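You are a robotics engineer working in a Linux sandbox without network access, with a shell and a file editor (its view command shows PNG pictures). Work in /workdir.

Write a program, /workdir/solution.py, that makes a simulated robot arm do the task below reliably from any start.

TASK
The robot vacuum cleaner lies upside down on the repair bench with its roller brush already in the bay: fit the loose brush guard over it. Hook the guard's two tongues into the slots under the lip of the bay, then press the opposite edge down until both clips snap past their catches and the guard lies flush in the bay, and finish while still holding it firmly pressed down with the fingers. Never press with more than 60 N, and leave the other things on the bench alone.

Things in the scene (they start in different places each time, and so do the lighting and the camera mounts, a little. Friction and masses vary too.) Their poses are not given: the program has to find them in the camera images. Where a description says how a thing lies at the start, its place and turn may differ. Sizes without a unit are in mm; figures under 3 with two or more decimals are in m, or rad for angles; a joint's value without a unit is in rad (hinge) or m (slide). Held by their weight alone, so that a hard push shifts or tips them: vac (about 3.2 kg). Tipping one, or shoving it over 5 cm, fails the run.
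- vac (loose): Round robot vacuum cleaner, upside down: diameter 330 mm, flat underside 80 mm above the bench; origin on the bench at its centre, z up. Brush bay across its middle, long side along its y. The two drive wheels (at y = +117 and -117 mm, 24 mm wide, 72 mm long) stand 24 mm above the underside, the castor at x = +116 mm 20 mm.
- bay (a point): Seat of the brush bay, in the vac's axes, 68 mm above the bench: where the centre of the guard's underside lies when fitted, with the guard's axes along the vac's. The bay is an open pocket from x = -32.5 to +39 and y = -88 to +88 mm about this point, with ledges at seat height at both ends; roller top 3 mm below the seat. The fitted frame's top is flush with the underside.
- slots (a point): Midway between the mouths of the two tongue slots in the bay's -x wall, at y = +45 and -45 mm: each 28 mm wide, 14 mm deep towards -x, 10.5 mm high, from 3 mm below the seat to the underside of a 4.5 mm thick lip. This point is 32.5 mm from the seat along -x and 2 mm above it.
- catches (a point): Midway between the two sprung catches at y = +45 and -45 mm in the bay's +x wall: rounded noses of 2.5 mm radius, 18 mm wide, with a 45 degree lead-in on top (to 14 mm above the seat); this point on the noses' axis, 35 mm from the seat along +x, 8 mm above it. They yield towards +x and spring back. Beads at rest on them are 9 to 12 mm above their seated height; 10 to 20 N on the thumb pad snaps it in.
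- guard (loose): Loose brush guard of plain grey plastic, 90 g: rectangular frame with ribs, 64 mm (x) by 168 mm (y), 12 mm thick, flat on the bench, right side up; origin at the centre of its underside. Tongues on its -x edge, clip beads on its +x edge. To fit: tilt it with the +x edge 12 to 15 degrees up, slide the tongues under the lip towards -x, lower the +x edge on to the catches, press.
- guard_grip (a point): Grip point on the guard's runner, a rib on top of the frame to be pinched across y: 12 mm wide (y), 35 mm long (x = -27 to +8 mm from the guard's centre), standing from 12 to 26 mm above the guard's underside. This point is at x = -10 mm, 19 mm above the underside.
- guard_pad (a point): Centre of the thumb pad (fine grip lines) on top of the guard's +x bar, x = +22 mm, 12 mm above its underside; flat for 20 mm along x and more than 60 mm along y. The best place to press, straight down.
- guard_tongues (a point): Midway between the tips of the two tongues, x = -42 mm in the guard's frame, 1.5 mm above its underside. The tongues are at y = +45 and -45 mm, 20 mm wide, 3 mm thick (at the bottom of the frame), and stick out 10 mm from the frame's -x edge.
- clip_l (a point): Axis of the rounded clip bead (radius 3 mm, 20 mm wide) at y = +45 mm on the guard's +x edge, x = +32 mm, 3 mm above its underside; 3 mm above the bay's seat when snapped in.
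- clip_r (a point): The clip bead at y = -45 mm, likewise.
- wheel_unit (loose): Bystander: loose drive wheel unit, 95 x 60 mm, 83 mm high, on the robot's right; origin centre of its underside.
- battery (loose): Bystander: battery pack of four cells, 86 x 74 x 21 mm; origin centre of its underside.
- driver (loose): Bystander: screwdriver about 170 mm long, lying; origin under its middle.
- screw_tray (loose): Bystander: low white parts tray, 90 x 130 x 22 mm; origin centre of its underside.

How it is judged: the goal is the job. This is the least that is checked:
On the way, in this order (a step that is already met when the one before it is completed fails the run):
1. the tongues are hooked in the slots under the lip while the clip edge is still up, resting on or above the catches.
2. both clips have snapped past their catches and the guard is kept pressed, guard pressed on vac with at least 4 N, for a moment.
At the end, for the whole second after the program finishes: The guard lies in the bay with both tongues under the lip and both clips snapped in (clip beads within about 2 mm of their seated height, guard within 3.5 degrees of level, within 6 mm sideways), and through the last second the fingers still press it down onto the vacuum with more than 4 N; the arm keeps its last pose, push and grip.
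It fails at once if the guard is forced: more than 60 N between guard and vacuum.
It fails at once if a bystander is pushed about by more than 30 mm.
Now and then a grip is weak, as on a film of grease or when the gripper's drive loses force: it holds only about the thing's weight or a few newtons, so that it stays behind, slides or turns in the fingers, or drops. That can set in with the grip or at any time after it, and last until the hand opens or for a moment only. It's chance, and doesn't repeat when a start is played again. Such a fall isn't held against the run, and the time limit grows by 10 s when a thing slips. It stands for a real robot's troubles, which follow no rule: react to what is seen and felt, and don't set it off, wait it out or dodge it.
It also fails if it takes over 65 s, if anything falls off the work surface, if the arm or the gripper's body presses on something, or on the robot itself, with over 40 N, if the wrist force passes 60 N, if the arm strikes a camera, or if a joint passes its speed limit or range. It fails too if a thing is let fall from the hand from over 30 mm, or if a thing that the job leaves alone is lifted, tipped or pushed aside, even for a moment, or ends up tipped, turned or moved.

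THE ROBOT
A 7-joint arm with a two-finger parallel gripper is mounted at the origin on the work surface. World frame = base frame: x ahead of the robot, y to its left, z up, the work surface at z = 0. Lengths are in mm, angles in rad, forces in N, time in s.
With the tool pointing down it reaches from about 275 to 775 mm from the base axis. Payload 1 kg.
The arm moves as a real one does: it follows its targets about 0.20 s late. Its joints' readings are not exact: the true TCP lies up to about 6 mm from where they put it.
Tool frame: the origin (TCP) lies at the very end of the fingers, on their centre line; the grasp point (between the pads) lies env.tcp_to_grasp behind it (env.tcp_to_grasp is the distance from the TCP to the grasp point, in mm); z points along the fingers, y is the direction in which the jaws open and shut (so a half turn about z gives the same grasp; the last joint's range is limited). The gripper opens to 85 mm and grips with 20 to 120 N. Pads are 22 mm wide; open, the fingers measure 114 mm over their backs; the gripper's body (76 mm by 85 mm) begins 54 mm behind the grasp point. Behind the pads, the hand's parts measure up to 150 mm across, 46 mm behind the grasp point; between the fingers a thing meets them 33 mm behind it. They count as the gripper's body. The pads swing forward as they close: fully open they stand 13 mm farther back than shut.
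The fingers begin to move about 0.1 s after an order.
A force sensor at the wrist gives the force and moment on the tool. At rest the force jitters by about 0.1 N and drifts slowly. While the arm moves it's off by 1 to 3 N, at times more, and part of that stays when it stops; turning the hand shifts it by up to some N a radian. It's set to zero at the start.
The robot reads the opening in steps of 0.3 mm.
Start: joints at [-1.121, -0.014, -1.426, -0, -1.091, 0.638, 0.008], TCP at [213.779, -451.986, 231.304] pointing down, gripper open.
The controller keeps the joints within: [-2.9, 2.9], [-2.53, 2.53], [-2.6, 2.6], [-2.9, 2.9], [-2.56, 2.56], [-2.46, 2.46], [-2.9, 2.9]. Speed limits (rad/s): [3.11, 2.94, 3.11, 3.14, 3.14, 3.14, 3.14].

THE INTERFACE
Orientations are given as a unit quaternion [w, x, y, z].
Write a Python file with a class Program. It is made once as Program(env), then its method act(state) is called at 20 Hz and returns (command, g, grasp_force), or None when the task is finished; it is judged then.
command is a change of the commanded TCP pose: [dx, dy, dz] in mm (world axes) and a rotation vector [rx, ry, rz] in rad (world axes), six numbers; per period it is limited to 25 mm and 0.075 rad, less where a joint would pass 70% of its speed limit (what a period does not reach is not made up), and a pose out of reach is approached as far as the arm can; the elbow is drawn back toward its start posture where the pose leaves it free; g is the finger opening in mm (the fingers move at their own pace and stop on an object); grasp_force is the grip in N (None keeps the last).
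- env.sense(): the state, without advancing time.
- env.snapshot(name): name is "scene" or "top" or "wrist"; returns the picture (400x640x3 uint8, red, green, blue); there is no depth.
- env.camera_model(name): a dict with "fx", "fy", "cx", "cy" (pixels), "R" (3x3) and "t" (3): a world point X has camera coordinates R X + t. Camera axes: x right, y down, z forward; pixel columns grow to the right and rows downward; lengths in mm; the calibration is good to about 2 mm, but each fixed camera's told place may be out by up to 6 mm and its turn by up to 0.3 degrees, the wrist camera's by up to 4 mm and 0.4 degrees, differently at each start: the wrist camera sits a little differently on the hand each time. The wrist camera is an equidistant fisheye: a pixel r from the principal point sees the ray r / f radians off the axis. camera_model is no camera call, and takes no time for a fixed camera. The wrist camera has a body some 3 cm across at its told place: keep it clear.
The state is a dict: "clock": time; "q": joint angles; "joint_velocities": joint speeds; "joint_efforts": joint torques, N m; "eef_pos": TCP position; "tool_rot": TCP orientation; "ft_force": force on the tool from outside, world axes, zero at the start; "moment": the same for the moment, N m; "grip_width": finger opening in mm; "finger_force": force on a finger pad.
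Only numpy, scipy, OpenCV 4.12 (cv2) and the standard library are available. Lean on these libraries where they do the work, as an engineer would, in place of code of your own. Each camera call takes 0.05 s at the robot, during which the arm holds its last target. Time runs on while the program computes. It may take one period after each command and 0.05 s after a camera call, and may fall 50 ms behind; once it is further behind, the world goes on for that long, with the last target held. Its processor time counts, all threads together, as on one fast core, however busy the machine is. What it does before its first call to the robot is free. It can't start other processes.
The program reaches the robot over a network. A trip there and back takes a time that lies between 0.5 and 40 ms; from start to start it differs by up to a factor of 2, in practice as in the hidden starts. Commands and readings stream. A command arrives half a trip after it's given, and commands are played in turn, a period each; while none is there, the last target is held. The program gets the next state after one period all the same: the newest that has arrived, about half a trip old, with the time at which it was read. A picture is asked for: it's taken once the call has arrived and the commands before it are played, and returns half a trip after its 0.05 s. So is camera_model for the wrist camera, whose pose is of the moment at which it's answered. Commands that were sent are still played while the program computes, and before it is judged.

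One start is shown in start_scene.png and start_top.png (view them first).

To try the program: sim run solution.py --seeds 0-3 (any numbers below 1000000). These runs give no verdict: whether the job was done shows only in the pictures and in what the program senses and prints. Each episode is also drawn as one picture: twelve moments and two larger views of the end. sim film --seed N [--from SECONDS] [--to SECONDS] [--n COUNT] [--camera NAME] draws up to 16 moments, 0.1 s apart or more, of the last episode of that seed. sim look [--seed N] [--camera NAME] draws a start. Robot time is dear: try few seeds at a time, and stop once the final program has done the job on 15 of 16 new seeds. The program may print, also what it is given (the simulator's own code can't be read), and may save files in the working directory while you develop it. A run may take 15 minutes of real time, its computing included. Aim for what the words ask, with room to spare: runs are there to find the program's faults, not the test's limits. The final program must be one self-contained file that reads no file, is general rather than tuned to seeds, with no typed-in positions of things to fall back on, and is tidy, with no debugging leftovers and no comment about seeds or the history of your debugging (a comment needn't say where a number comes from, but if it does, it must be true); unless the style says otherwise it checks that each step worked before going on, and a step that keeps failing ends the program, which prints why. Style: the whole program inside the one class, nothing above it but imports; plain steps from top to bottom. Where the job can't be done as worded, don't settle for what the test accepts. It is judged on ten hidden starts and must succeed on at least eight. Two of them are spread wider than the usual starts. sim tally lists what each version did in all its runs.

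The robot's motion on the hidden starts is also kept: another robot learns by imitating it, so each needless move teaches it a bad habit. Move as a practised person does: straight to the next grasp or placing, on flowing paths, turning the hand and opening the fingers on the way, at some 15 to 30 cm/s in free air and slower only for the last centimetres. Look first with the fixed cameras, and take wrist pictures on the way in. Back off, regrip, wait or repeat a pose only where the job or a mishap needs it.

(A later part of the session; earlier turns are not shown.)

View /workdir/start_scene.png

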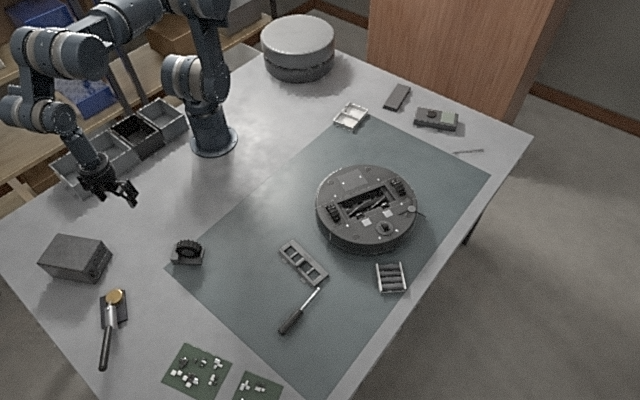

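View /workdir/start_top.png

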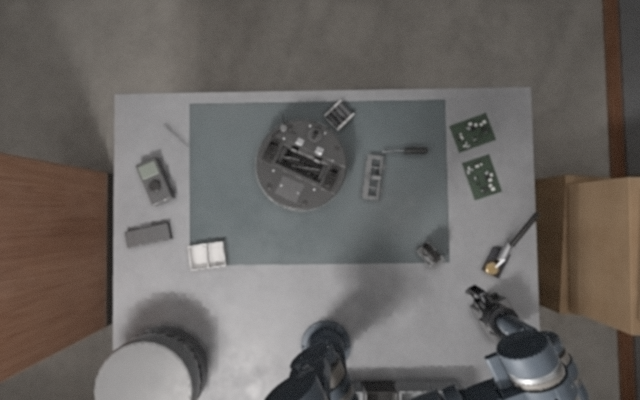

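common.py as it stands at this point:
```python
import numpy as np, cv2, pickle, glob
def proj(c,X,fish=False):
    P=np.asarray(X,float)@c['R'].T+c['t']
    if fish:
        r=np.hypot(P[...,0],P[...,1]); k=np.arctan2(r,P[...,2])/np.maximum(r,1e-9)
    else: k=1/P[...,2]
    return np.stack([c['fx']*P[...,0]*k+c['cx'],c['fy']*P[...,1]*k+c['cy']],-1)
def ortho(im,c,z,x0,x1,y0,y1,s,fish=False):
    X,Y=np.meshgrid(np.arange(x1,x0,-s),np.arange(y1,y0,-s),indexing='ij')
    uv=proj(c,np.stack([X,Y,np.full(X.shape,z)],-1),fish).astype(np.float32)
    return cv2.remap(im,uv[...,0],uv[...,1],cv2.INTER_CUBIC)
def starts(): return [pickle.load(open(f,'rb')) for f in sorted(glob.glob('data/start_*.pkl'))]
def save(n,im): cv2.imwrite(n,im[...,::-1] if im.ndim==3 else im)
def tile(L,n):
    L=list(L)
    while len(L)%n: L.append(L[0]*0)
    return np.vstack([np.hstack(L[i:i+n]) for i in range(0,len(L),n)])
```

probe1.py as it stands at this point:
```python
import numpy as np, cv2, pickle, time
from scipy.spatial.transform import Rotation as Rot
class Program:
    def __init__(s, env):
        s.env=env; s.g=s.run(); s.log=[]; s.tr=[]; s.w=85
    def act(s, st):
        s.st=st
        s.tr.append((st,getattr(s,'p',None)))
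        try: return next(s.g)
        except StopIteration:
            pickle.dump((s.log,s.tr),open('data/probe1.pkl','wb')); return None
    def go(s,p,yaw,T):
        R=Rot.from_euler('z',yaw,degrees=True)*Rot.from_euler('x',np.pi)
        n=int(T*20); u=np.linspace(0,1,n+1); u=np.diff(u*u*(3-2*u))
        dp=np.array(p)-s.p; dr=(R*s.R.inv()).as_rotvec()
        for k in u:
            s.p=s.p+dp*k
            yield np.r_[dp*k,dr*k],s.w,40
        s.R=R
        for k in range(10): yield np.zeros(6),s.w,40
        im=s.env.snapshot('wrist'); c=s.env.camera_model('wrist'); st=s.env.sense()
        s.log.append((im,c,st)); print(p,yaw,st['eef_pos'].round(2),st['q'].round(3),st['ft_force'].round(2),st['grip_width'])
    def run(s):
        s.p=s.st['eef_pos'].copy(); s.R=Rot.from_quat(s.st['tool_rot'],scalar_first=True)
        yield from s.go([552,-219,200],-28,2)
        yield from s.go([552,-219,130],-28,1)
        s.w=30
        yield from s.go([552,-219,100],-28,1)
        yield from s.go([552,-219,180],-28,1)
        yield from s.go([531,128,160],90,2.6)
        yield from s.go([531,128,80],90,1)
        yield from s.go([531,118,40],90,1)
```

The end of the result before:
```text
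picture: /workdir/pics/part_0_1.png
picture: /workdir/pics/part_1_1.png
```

```bash
cd /workdir; cat > coarse.py <<'E'
from common import *
import time
def tmpl(rects,half,s,yaw,disc=None,bg=0):
    n=int(half/s); k=4
    g=(np.arange(-n*k-k//2,n*k+k//2)+.5)*s/k
    X,Y=np.meshgrid(-g,-g,indexing='ij'); c,sn=np.cos(yaw),np.sin(yaw)
    x,y=c*X+sn*Y,-sn*X+c*Y
    T=np.full(X.shape,bg,np.float32)
    if disc: T[np.hypot(x,y)<disc[0]]=disc[1]
    for x0,x1,y0,y1,v in rects: T[(x>x0)&(x<x1)&(y>y0)&(y<y1)]=v
    return cv2.resize(T,(2*n+1,2*n+1),interpolation=cv2.INTER_AREA)
VAC=[(-32,39,-88,88,-1),(-30,30,105,129,-1),(-30,30,-129,-105,-1),(58,82,28,52,2),(58,82,-52,-28,2),(-130,-65,-45,45,.4),(104,128,-10,10,-1)]
G=[(-32,32,-84,84,.5)]+[(-20,12,a,a+26,-1) for a in (-70,-33,7,44)]
def band(a,s): return cv2.GaussianBlur(a,(0,0),3/s)-cv2.GaussianBlur(a,(0,0),14/s)
def find(d,z,rects,half,s,step,disc=None,bg=0):
    O=band(np.log(ortho(*d['top'],z,100,950,-600,600,s).astype(np.float32).mean(2)+5),s)
    best=(-1,)
    for a in np.arange(0,360,step):
        T=band(tmpl(rects,half,s,np.radians(a),disc,bg),s)
        r=cv2.matchTemplate(O,T,cv2.TM_CCOEFF_NORMED); _,m,_,(j,i)=cv2.minMaxLoc(r)
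        if m>best[0]: best=(m,950-(i+len(T)//2)*s,600-(j+len(T)//2)*s,a)
    return best
def local(im,c,pose,z,hx,hy,s,fish=False):
    x,y=np.meshgrid(np.arange(hx,-hx-1e-6,-s),np.arange(hy,-hy-1e-6,-s),indexing='ij'); a=np.radians(pose[2]); cs,sn=np.cos(a),np.sin(a)
    uv=proj(c,np.stack([pose[0]+cs*x-sn*y,pose[1]+sn*x+cs*y,np.full(x.shape,z)],-1),fish).astype(np.float32)
    return cv2.remap(im,uv[...,0],uv[...,1],cv2.INTER_CUBIC)
if __name__=='__main__':
    V=[];Gs=[];out=[]
    for d in starts():
        v=find(d,80,VAC,175,3,3,(165,0),.6); g=find(d,12,G,95,2.5,3)
        print(np.round(v,2),np.round(g,2)); out.append((v,g))
        V.append(local(*d['top'],v[1:],80,180,180,.5)); Gs.append(np.vstack([local(*d[n],g[1:],12,50,100,.5) for n in('top','scene')]))
    pickle.dump(out,open('data/coarse.pkl','wb'))
    save('a.png',np.clip(np.mean(V,0)*1.6,0,255).astype(np.uint8)); save('b.png',tile(Gs,4))
E
python3 coarse.py
```

View /workdir/a.png

View /workdir/b.png

```text
[4.50e-01 5.48e+02 2.58e+02 2.70e+01] [   0.86  637.5  -120.    216.  ]
[ 4.90e-01  5.57e+02 -2.13e+02  3.30e+02] [  0.83 535.   130.    90.  ]
[ 5.30e-01  6.08e+02 -1.35e+02  3.36e+02] [  0.81 477.5  297.5   42.  ]
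[   0.57  554.   -225.    336.  ] [  0.81 475.   187.5   27.  ]
[4.50e-01 5.48e+02 2.82e+02 6.00e+00] [   0.84  555.   -210.    186.  ]
[3.90e-01 4.88e+02 1.11e+02 3.48e+02] [   0.74  602.5  -260.    315.  ]
[   0.53  527.   -159.    351.  ] [  0.84 520.   175.   126.  ]
[  0.5 449.  177.  345. ] [   0.81  545.   -140.    294.  ]
[3.90e-01 5.54e+02 2.82e+02 1.80e+01] [   0.82  467.5  -200.     66.  ]
[ 5.20e-01  5.84e+02 -1.77e+02  1.50e+01] [  0.76 492.5   90.   282.  ]
[ 4.60e-01  5.09e+02 -2.58e+02  3.39e+02] [  0.84 475.   257.5   75.  ]
[ 5.30e-01  5.96e+02 -1.77e+02  3.33e+02] [  0.82 492.5  162.5  174.  ]
[  0.44 440.   237.   342.  ] [  0.8 555.  -62.5 228. ]
[4.20e-01 5.09e+02 2.16e+02 3.48e+02] [  0.78 577.5  -82.5  345.  ]
[3.70e-01 6.08e+02 2.91e+02 2.40e+01] [   0.8  655.  -102.5  198. ]
[   0.5  488.  -174.   333. ] [  0.76 475.   215.   201.  ]
```

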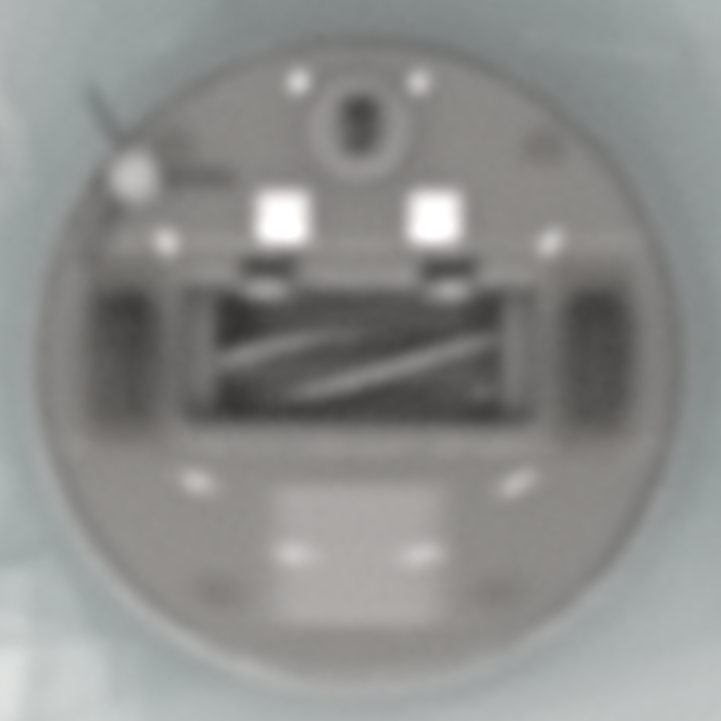

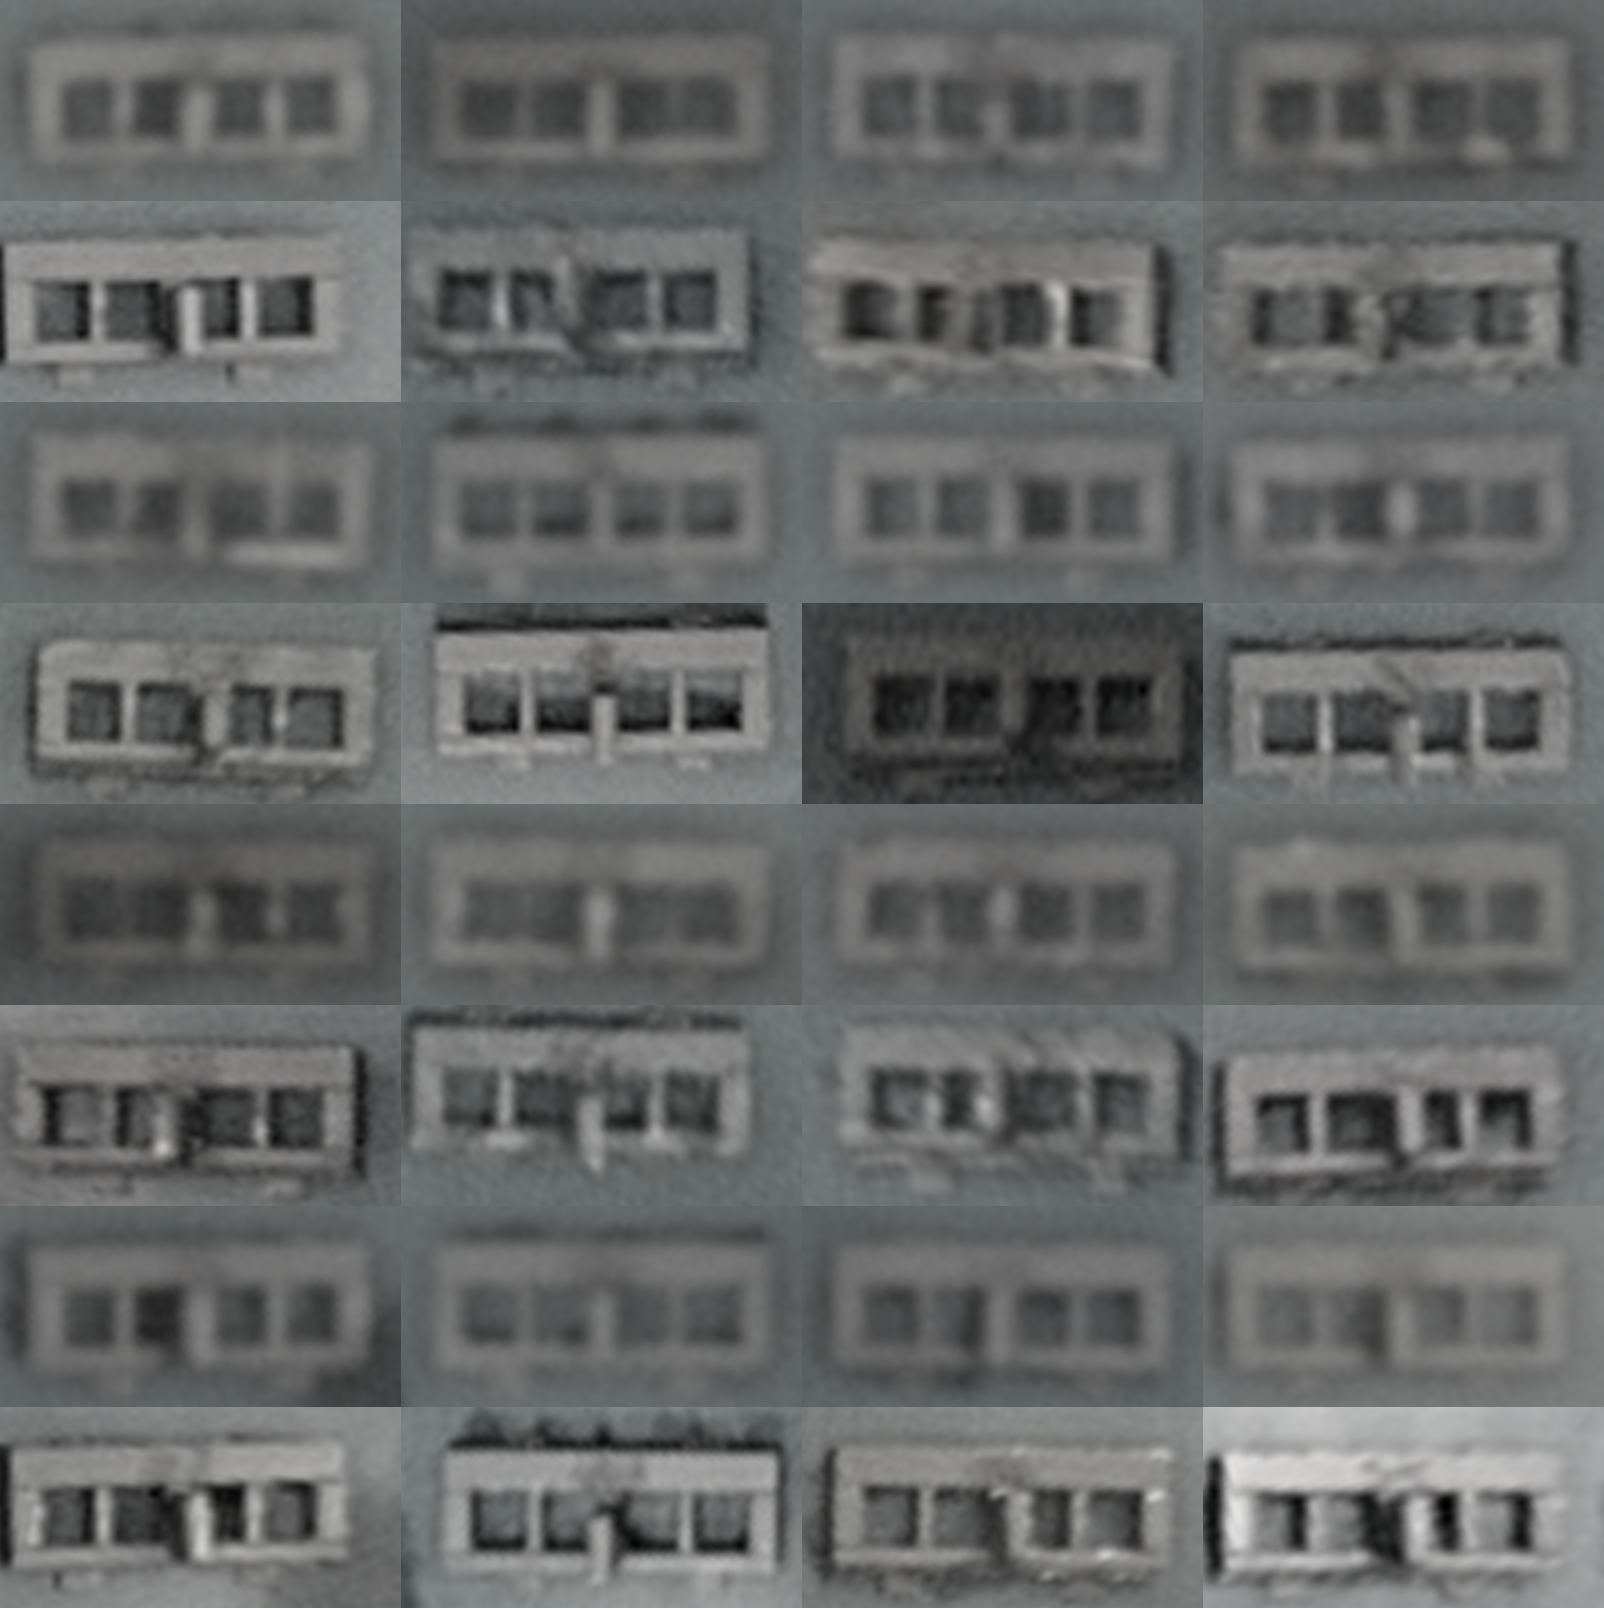

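```bash
cd /workdir; (cat common.py; sed -n '2,/^def local/p' coarse.py | sed '$d'; cat <<'E'
from scipy.spatial.transform import Rotation as Rot
class Program:
    def __init__(s, env):
        s.env=env; s.g=s.run(); s.log=[]; s.tr=[]; s.w=85
    def act(s, st):
        s.st=st
        s.tr.append((st,getattr(s,'p',None)))
        try: return next(s.g)
        except StopIteration:
            pickle.dump((s.log,s.tr,s.v,s.gd),open('data/probe1_%d.pkl'%abs(s.id),'wb')); print(s.id); return None
    def go(s,p,yaw,T,tilt=0):
        n=int(T*20); u=np.linspace(0,1,n+1); u=np.diff(u*u*(3-2*u))
        dp=np.array(p)-s.p; dy=yaw-s.yaw
        for k in u:
            s.p=s.p+dp*k
            yield np.r_[dp*k,0,0,np.radians(dy*k)],s.w,40
        s.yaw=yaw
        for k in range(10): yield np.zeros(6),s.w,40
        im=s.env.snapshot('wrist'); c=s.env.camera_model('wrist'); st=s.env.sense()
        s.log.append((im,c,st)); print(np.round(p),yaw,st['eef_pos'].round(2),st['q'].round(3),st['ft_force'].round(2),st['grip_width'])
    def run(s):
        d={'top':(s.env.snapshot('top'),s.env.camera_model('top'))}; s.id=int(d['top'][1]['t'][2]*100)
        v=s.v=find(d,80,VAC,175,4,4,(165,0),.6); g=s.gd=find(d,12,G,95,4,4)
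        s.p=s.st['eef_pos'].copy(); s.yaw=-64.7
        W=lambda a:(a+180)%360-180
        at=lambda o,x,z:[o[1]+x*np.cos(np.radians(o[3])),o[2]+x*np.sin(np.radians(o[3])),z]
        yield from s.go(at(v,0,200),W(v[3]),2)
        s.w=40
        yield from s.go(at(v,-10,150),W(v[3]),.7)
        yield from s.go(at(v,-10,105),W(v[3]),.7)
        yield from s.go(at(v,-40,150),W(v[3]),.7)
        yield from s.go(at(g,-10,150),W(g[3]),2.6)
        yield from s.go(at(g,-10,80),W(g[3]),.7)
        yield from s.go(at(g,-10,40),W(g[3]),.7)
        yield from s.go(at(g,-10,20),W(g[3]),.7)
        s.w=0
        yield from s.go(at(g,-10,20),W(g[3]),.4)
        yield from s.go(at(g,-10,160),W(g[3]),1)
        yield from s.go(at(v,-10,160),W(v[3]),2.6)
        yield from s.go(at(v,-10,120),W(v[3]),.7)
E
) > probe1.py; sim run probe1.py --seeds 2; python3 -c "
from common import *
from scipy.spatial.transform import Rotation as Rot
L,tr,v,g=pickle.load(open(glob.glob('data/probe1_*.pkl')[0],'rb'))
save('a.png',tile([l[0] for l in L],3))
for im,c,st in L:
    R=Rot.from_quat(st['tool_rot'],scalar_first=True).as_matrix()
    print(R.T@(-c['R'].T@c['t']-st['eef_pos']),(c['R']@R).round(4).ravel())
"
```

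View /workdir/a.png

```text
seed 2: ran (22.28 s, 0.47 s of it while the program computed)
  peaks (forces smoothed over 0.04 s; joint_speed as a share of its limit): {'wrist_N': 10.86, 'joint_speed': 0.24}
  printed:
    [ 610. -136.  200.] -24 [ 609.78 -136.66  200.96] [-0.214  0.365 -1.099  0.    -0.906  0.771  0.205] [ 0.18  0.55 -0.03] 84.888
    [ 601. -132.  150.] -24 [ 601.27 -132.31  150.92] [-0.21   0.355 -1.209  0.    -0.897  0.679  0.208] [0.52 0.65 0.31] 40.086000000000006
    [ 601. -132.  105.] -24 [ 601.46 -132.32  106.36] [-0.21   0.383 -1.266  0.    -0.873  0.617  0.208] [-0.24  0.77  0.32] 40.086000000000006
    [ 573. -120.  150.] -24 [ 573.52 -120.05  149.96] [-0.2    0.269 -1.306  0.    -0.938  0.629  0.219] [ 0.43  0.73 -0.14] 40.086000000000006
    [470. 294. 150.] 40 [470.53 293.   150.65] [ 0.564  0.174 -1.406  0.    -0.978  0.584 -0.134] [-0.78  1.35 -0.13] 40.086000000000006
    [470. 294.  80.] 40 [470.71 293.43  81.18] [ 0.564  0.227 -1.493  0.    -0.928  0.492 -0.134] [-0.79  1.51  0.31] 40.086000000000006
    [470. 294.  40.] 40 [470.77 293.47  41.13] [ 0.564  0.27  -1.531  0.    -0.894  0.445 -0.134] [-0.74  1.43  0.08] 40.086000000000006
    [470. 294.  20.] 40 [470.6  293.36  20.87] [ 0.564  0.295 -1.547  0.    -0.876  0.423 -0.134] [-0.58  1.84 -0.  ] 40.086000000000006
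    [470. 294.  20.] 40 [470.77 293.51  20.99] [ 0.564  0.295 -1.547  0.    -0.876  0.423 -0.134] [-1.72  0.38 10.75] 10.480000000000002
    [470. 294. 160.] 40 [470.15 293.15 159.89] [ 0.564  0.17  -1.391  0.    -0.985  0.597 -0.134] [-0.45  1.41 -1.41] 10.480000000000002
    [ 601. -132.  160.] -24 [ 600.95 -131.91  160.73] [-0.21   0.351 -1.194  0.    -0.905  0.692  0.208] [ 0.03  0.8  -1.25] 10.480000000000002
    [ 601. -132.  120.] -24 [ 601.19 -132.27  120.99] [-0.21   0.373 -1.248  0.    -0.884  0.636  0.208] [ 0.11  0.75 -1.07] 10.480000000000002
    120064
seed 2 drawn, picture: /workdir/pics/film_18_2.png
1 run
[  68.91950936  -23.83435941 -141.78374708] [-2.000e-04  1.000e+00 -7.000e-04 -9.615e-01 -4.000e-04 -2.748e-01
 -2.748e-01  6.000e-04  9.615e-01]
[  68.91768423  -23.85090107 -141.78118589] [-2.000e-04  1.000e+00 -7.000e-04 -9.615e-01 -4.000e-04 -2.748e-01
 -2.748e-01  6.000e-04  9.615e-01]
[  68.91633209  -23.84126896 -141.77846839] [-2.000e-04  1.000e+00 -7.000e-04 -9.615e-01 -4.000e-04 -2.748e-01
 -2.748e-01  6.000e-04  9.615e-01]
[  68.91702963  -23.83769526 -141.77896935] [-2.000e-04  1.000e+00 -7.000e-04 -9.615e-01 -4.000e-04 -2.748e-01
 -2.748e-01  6.000e-04  9.615e-01]
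[  68.91489507  -23.83949829 -141.7750005 ] [-2.000e-04  1.000e+00 -7.000e-04 -9.615e-01 -4.000e-04 -2.748e-01
 -2.748e-01  6.000e-04  9.615e-01]
[  68.9116348   -23.84763522 -141.76597485] [-2.000e-04  1.000e+00 -7.000e-04 -9.615e-01 -4.000e-04 -2.748e-01
 -2.748e-01  6.000e-04  9.615e-01]
[  68.91600527  -23.84221051 -141.77811646] [-2.000e-04  1.000e+00 -7.000e-04 -9.615e-01 -4.000e-04 -2.748e-01
 -2.748e-01  6.000e-04  9.615e-01]
[  68.91720526  -23.8425291  -141.77775633] [-2.000e-04  1.000e+00 -7.000e-04 -9.615e-01 -4.000e-04 -2.748e-01
 -2.748e-01  6.000e-04  9.615e-01]
[  68.91395081  -23.8472776  -141.77136717] [-2.000e-04  1.000e+00 -7.000e-04 -9.615e-01 -4.000e-04 -2.749e-01
 -2.749e-01  6.000e-04  9.615e-01]
[  68.91812237  -23.83641105 -141.78672419] [-2.000e-04  1.000e+00 -7.000e-04 -9.615e-01 -4.000e-04 -2.748e-01
 -2.748e-01  6.000e-04  9.615e-01]
[  68.91678643  -23.83803826 -141.77349935] [-2.000e-04  1.000e+00 -7.000e-04 -9.615e-01 -4.000e-04 -2.748e-01
 -2.748e-01  6.000e-04  9.615e-01]
[  68.91900876  -23.83665907 -141.7849673 ] [-2.000e-04  1.000e+00 -7.000e-04 -9.615e-01 -4.000e-04 -2.748e-01
 -2.748e-01  6.000e-04  9.615e-01]
```

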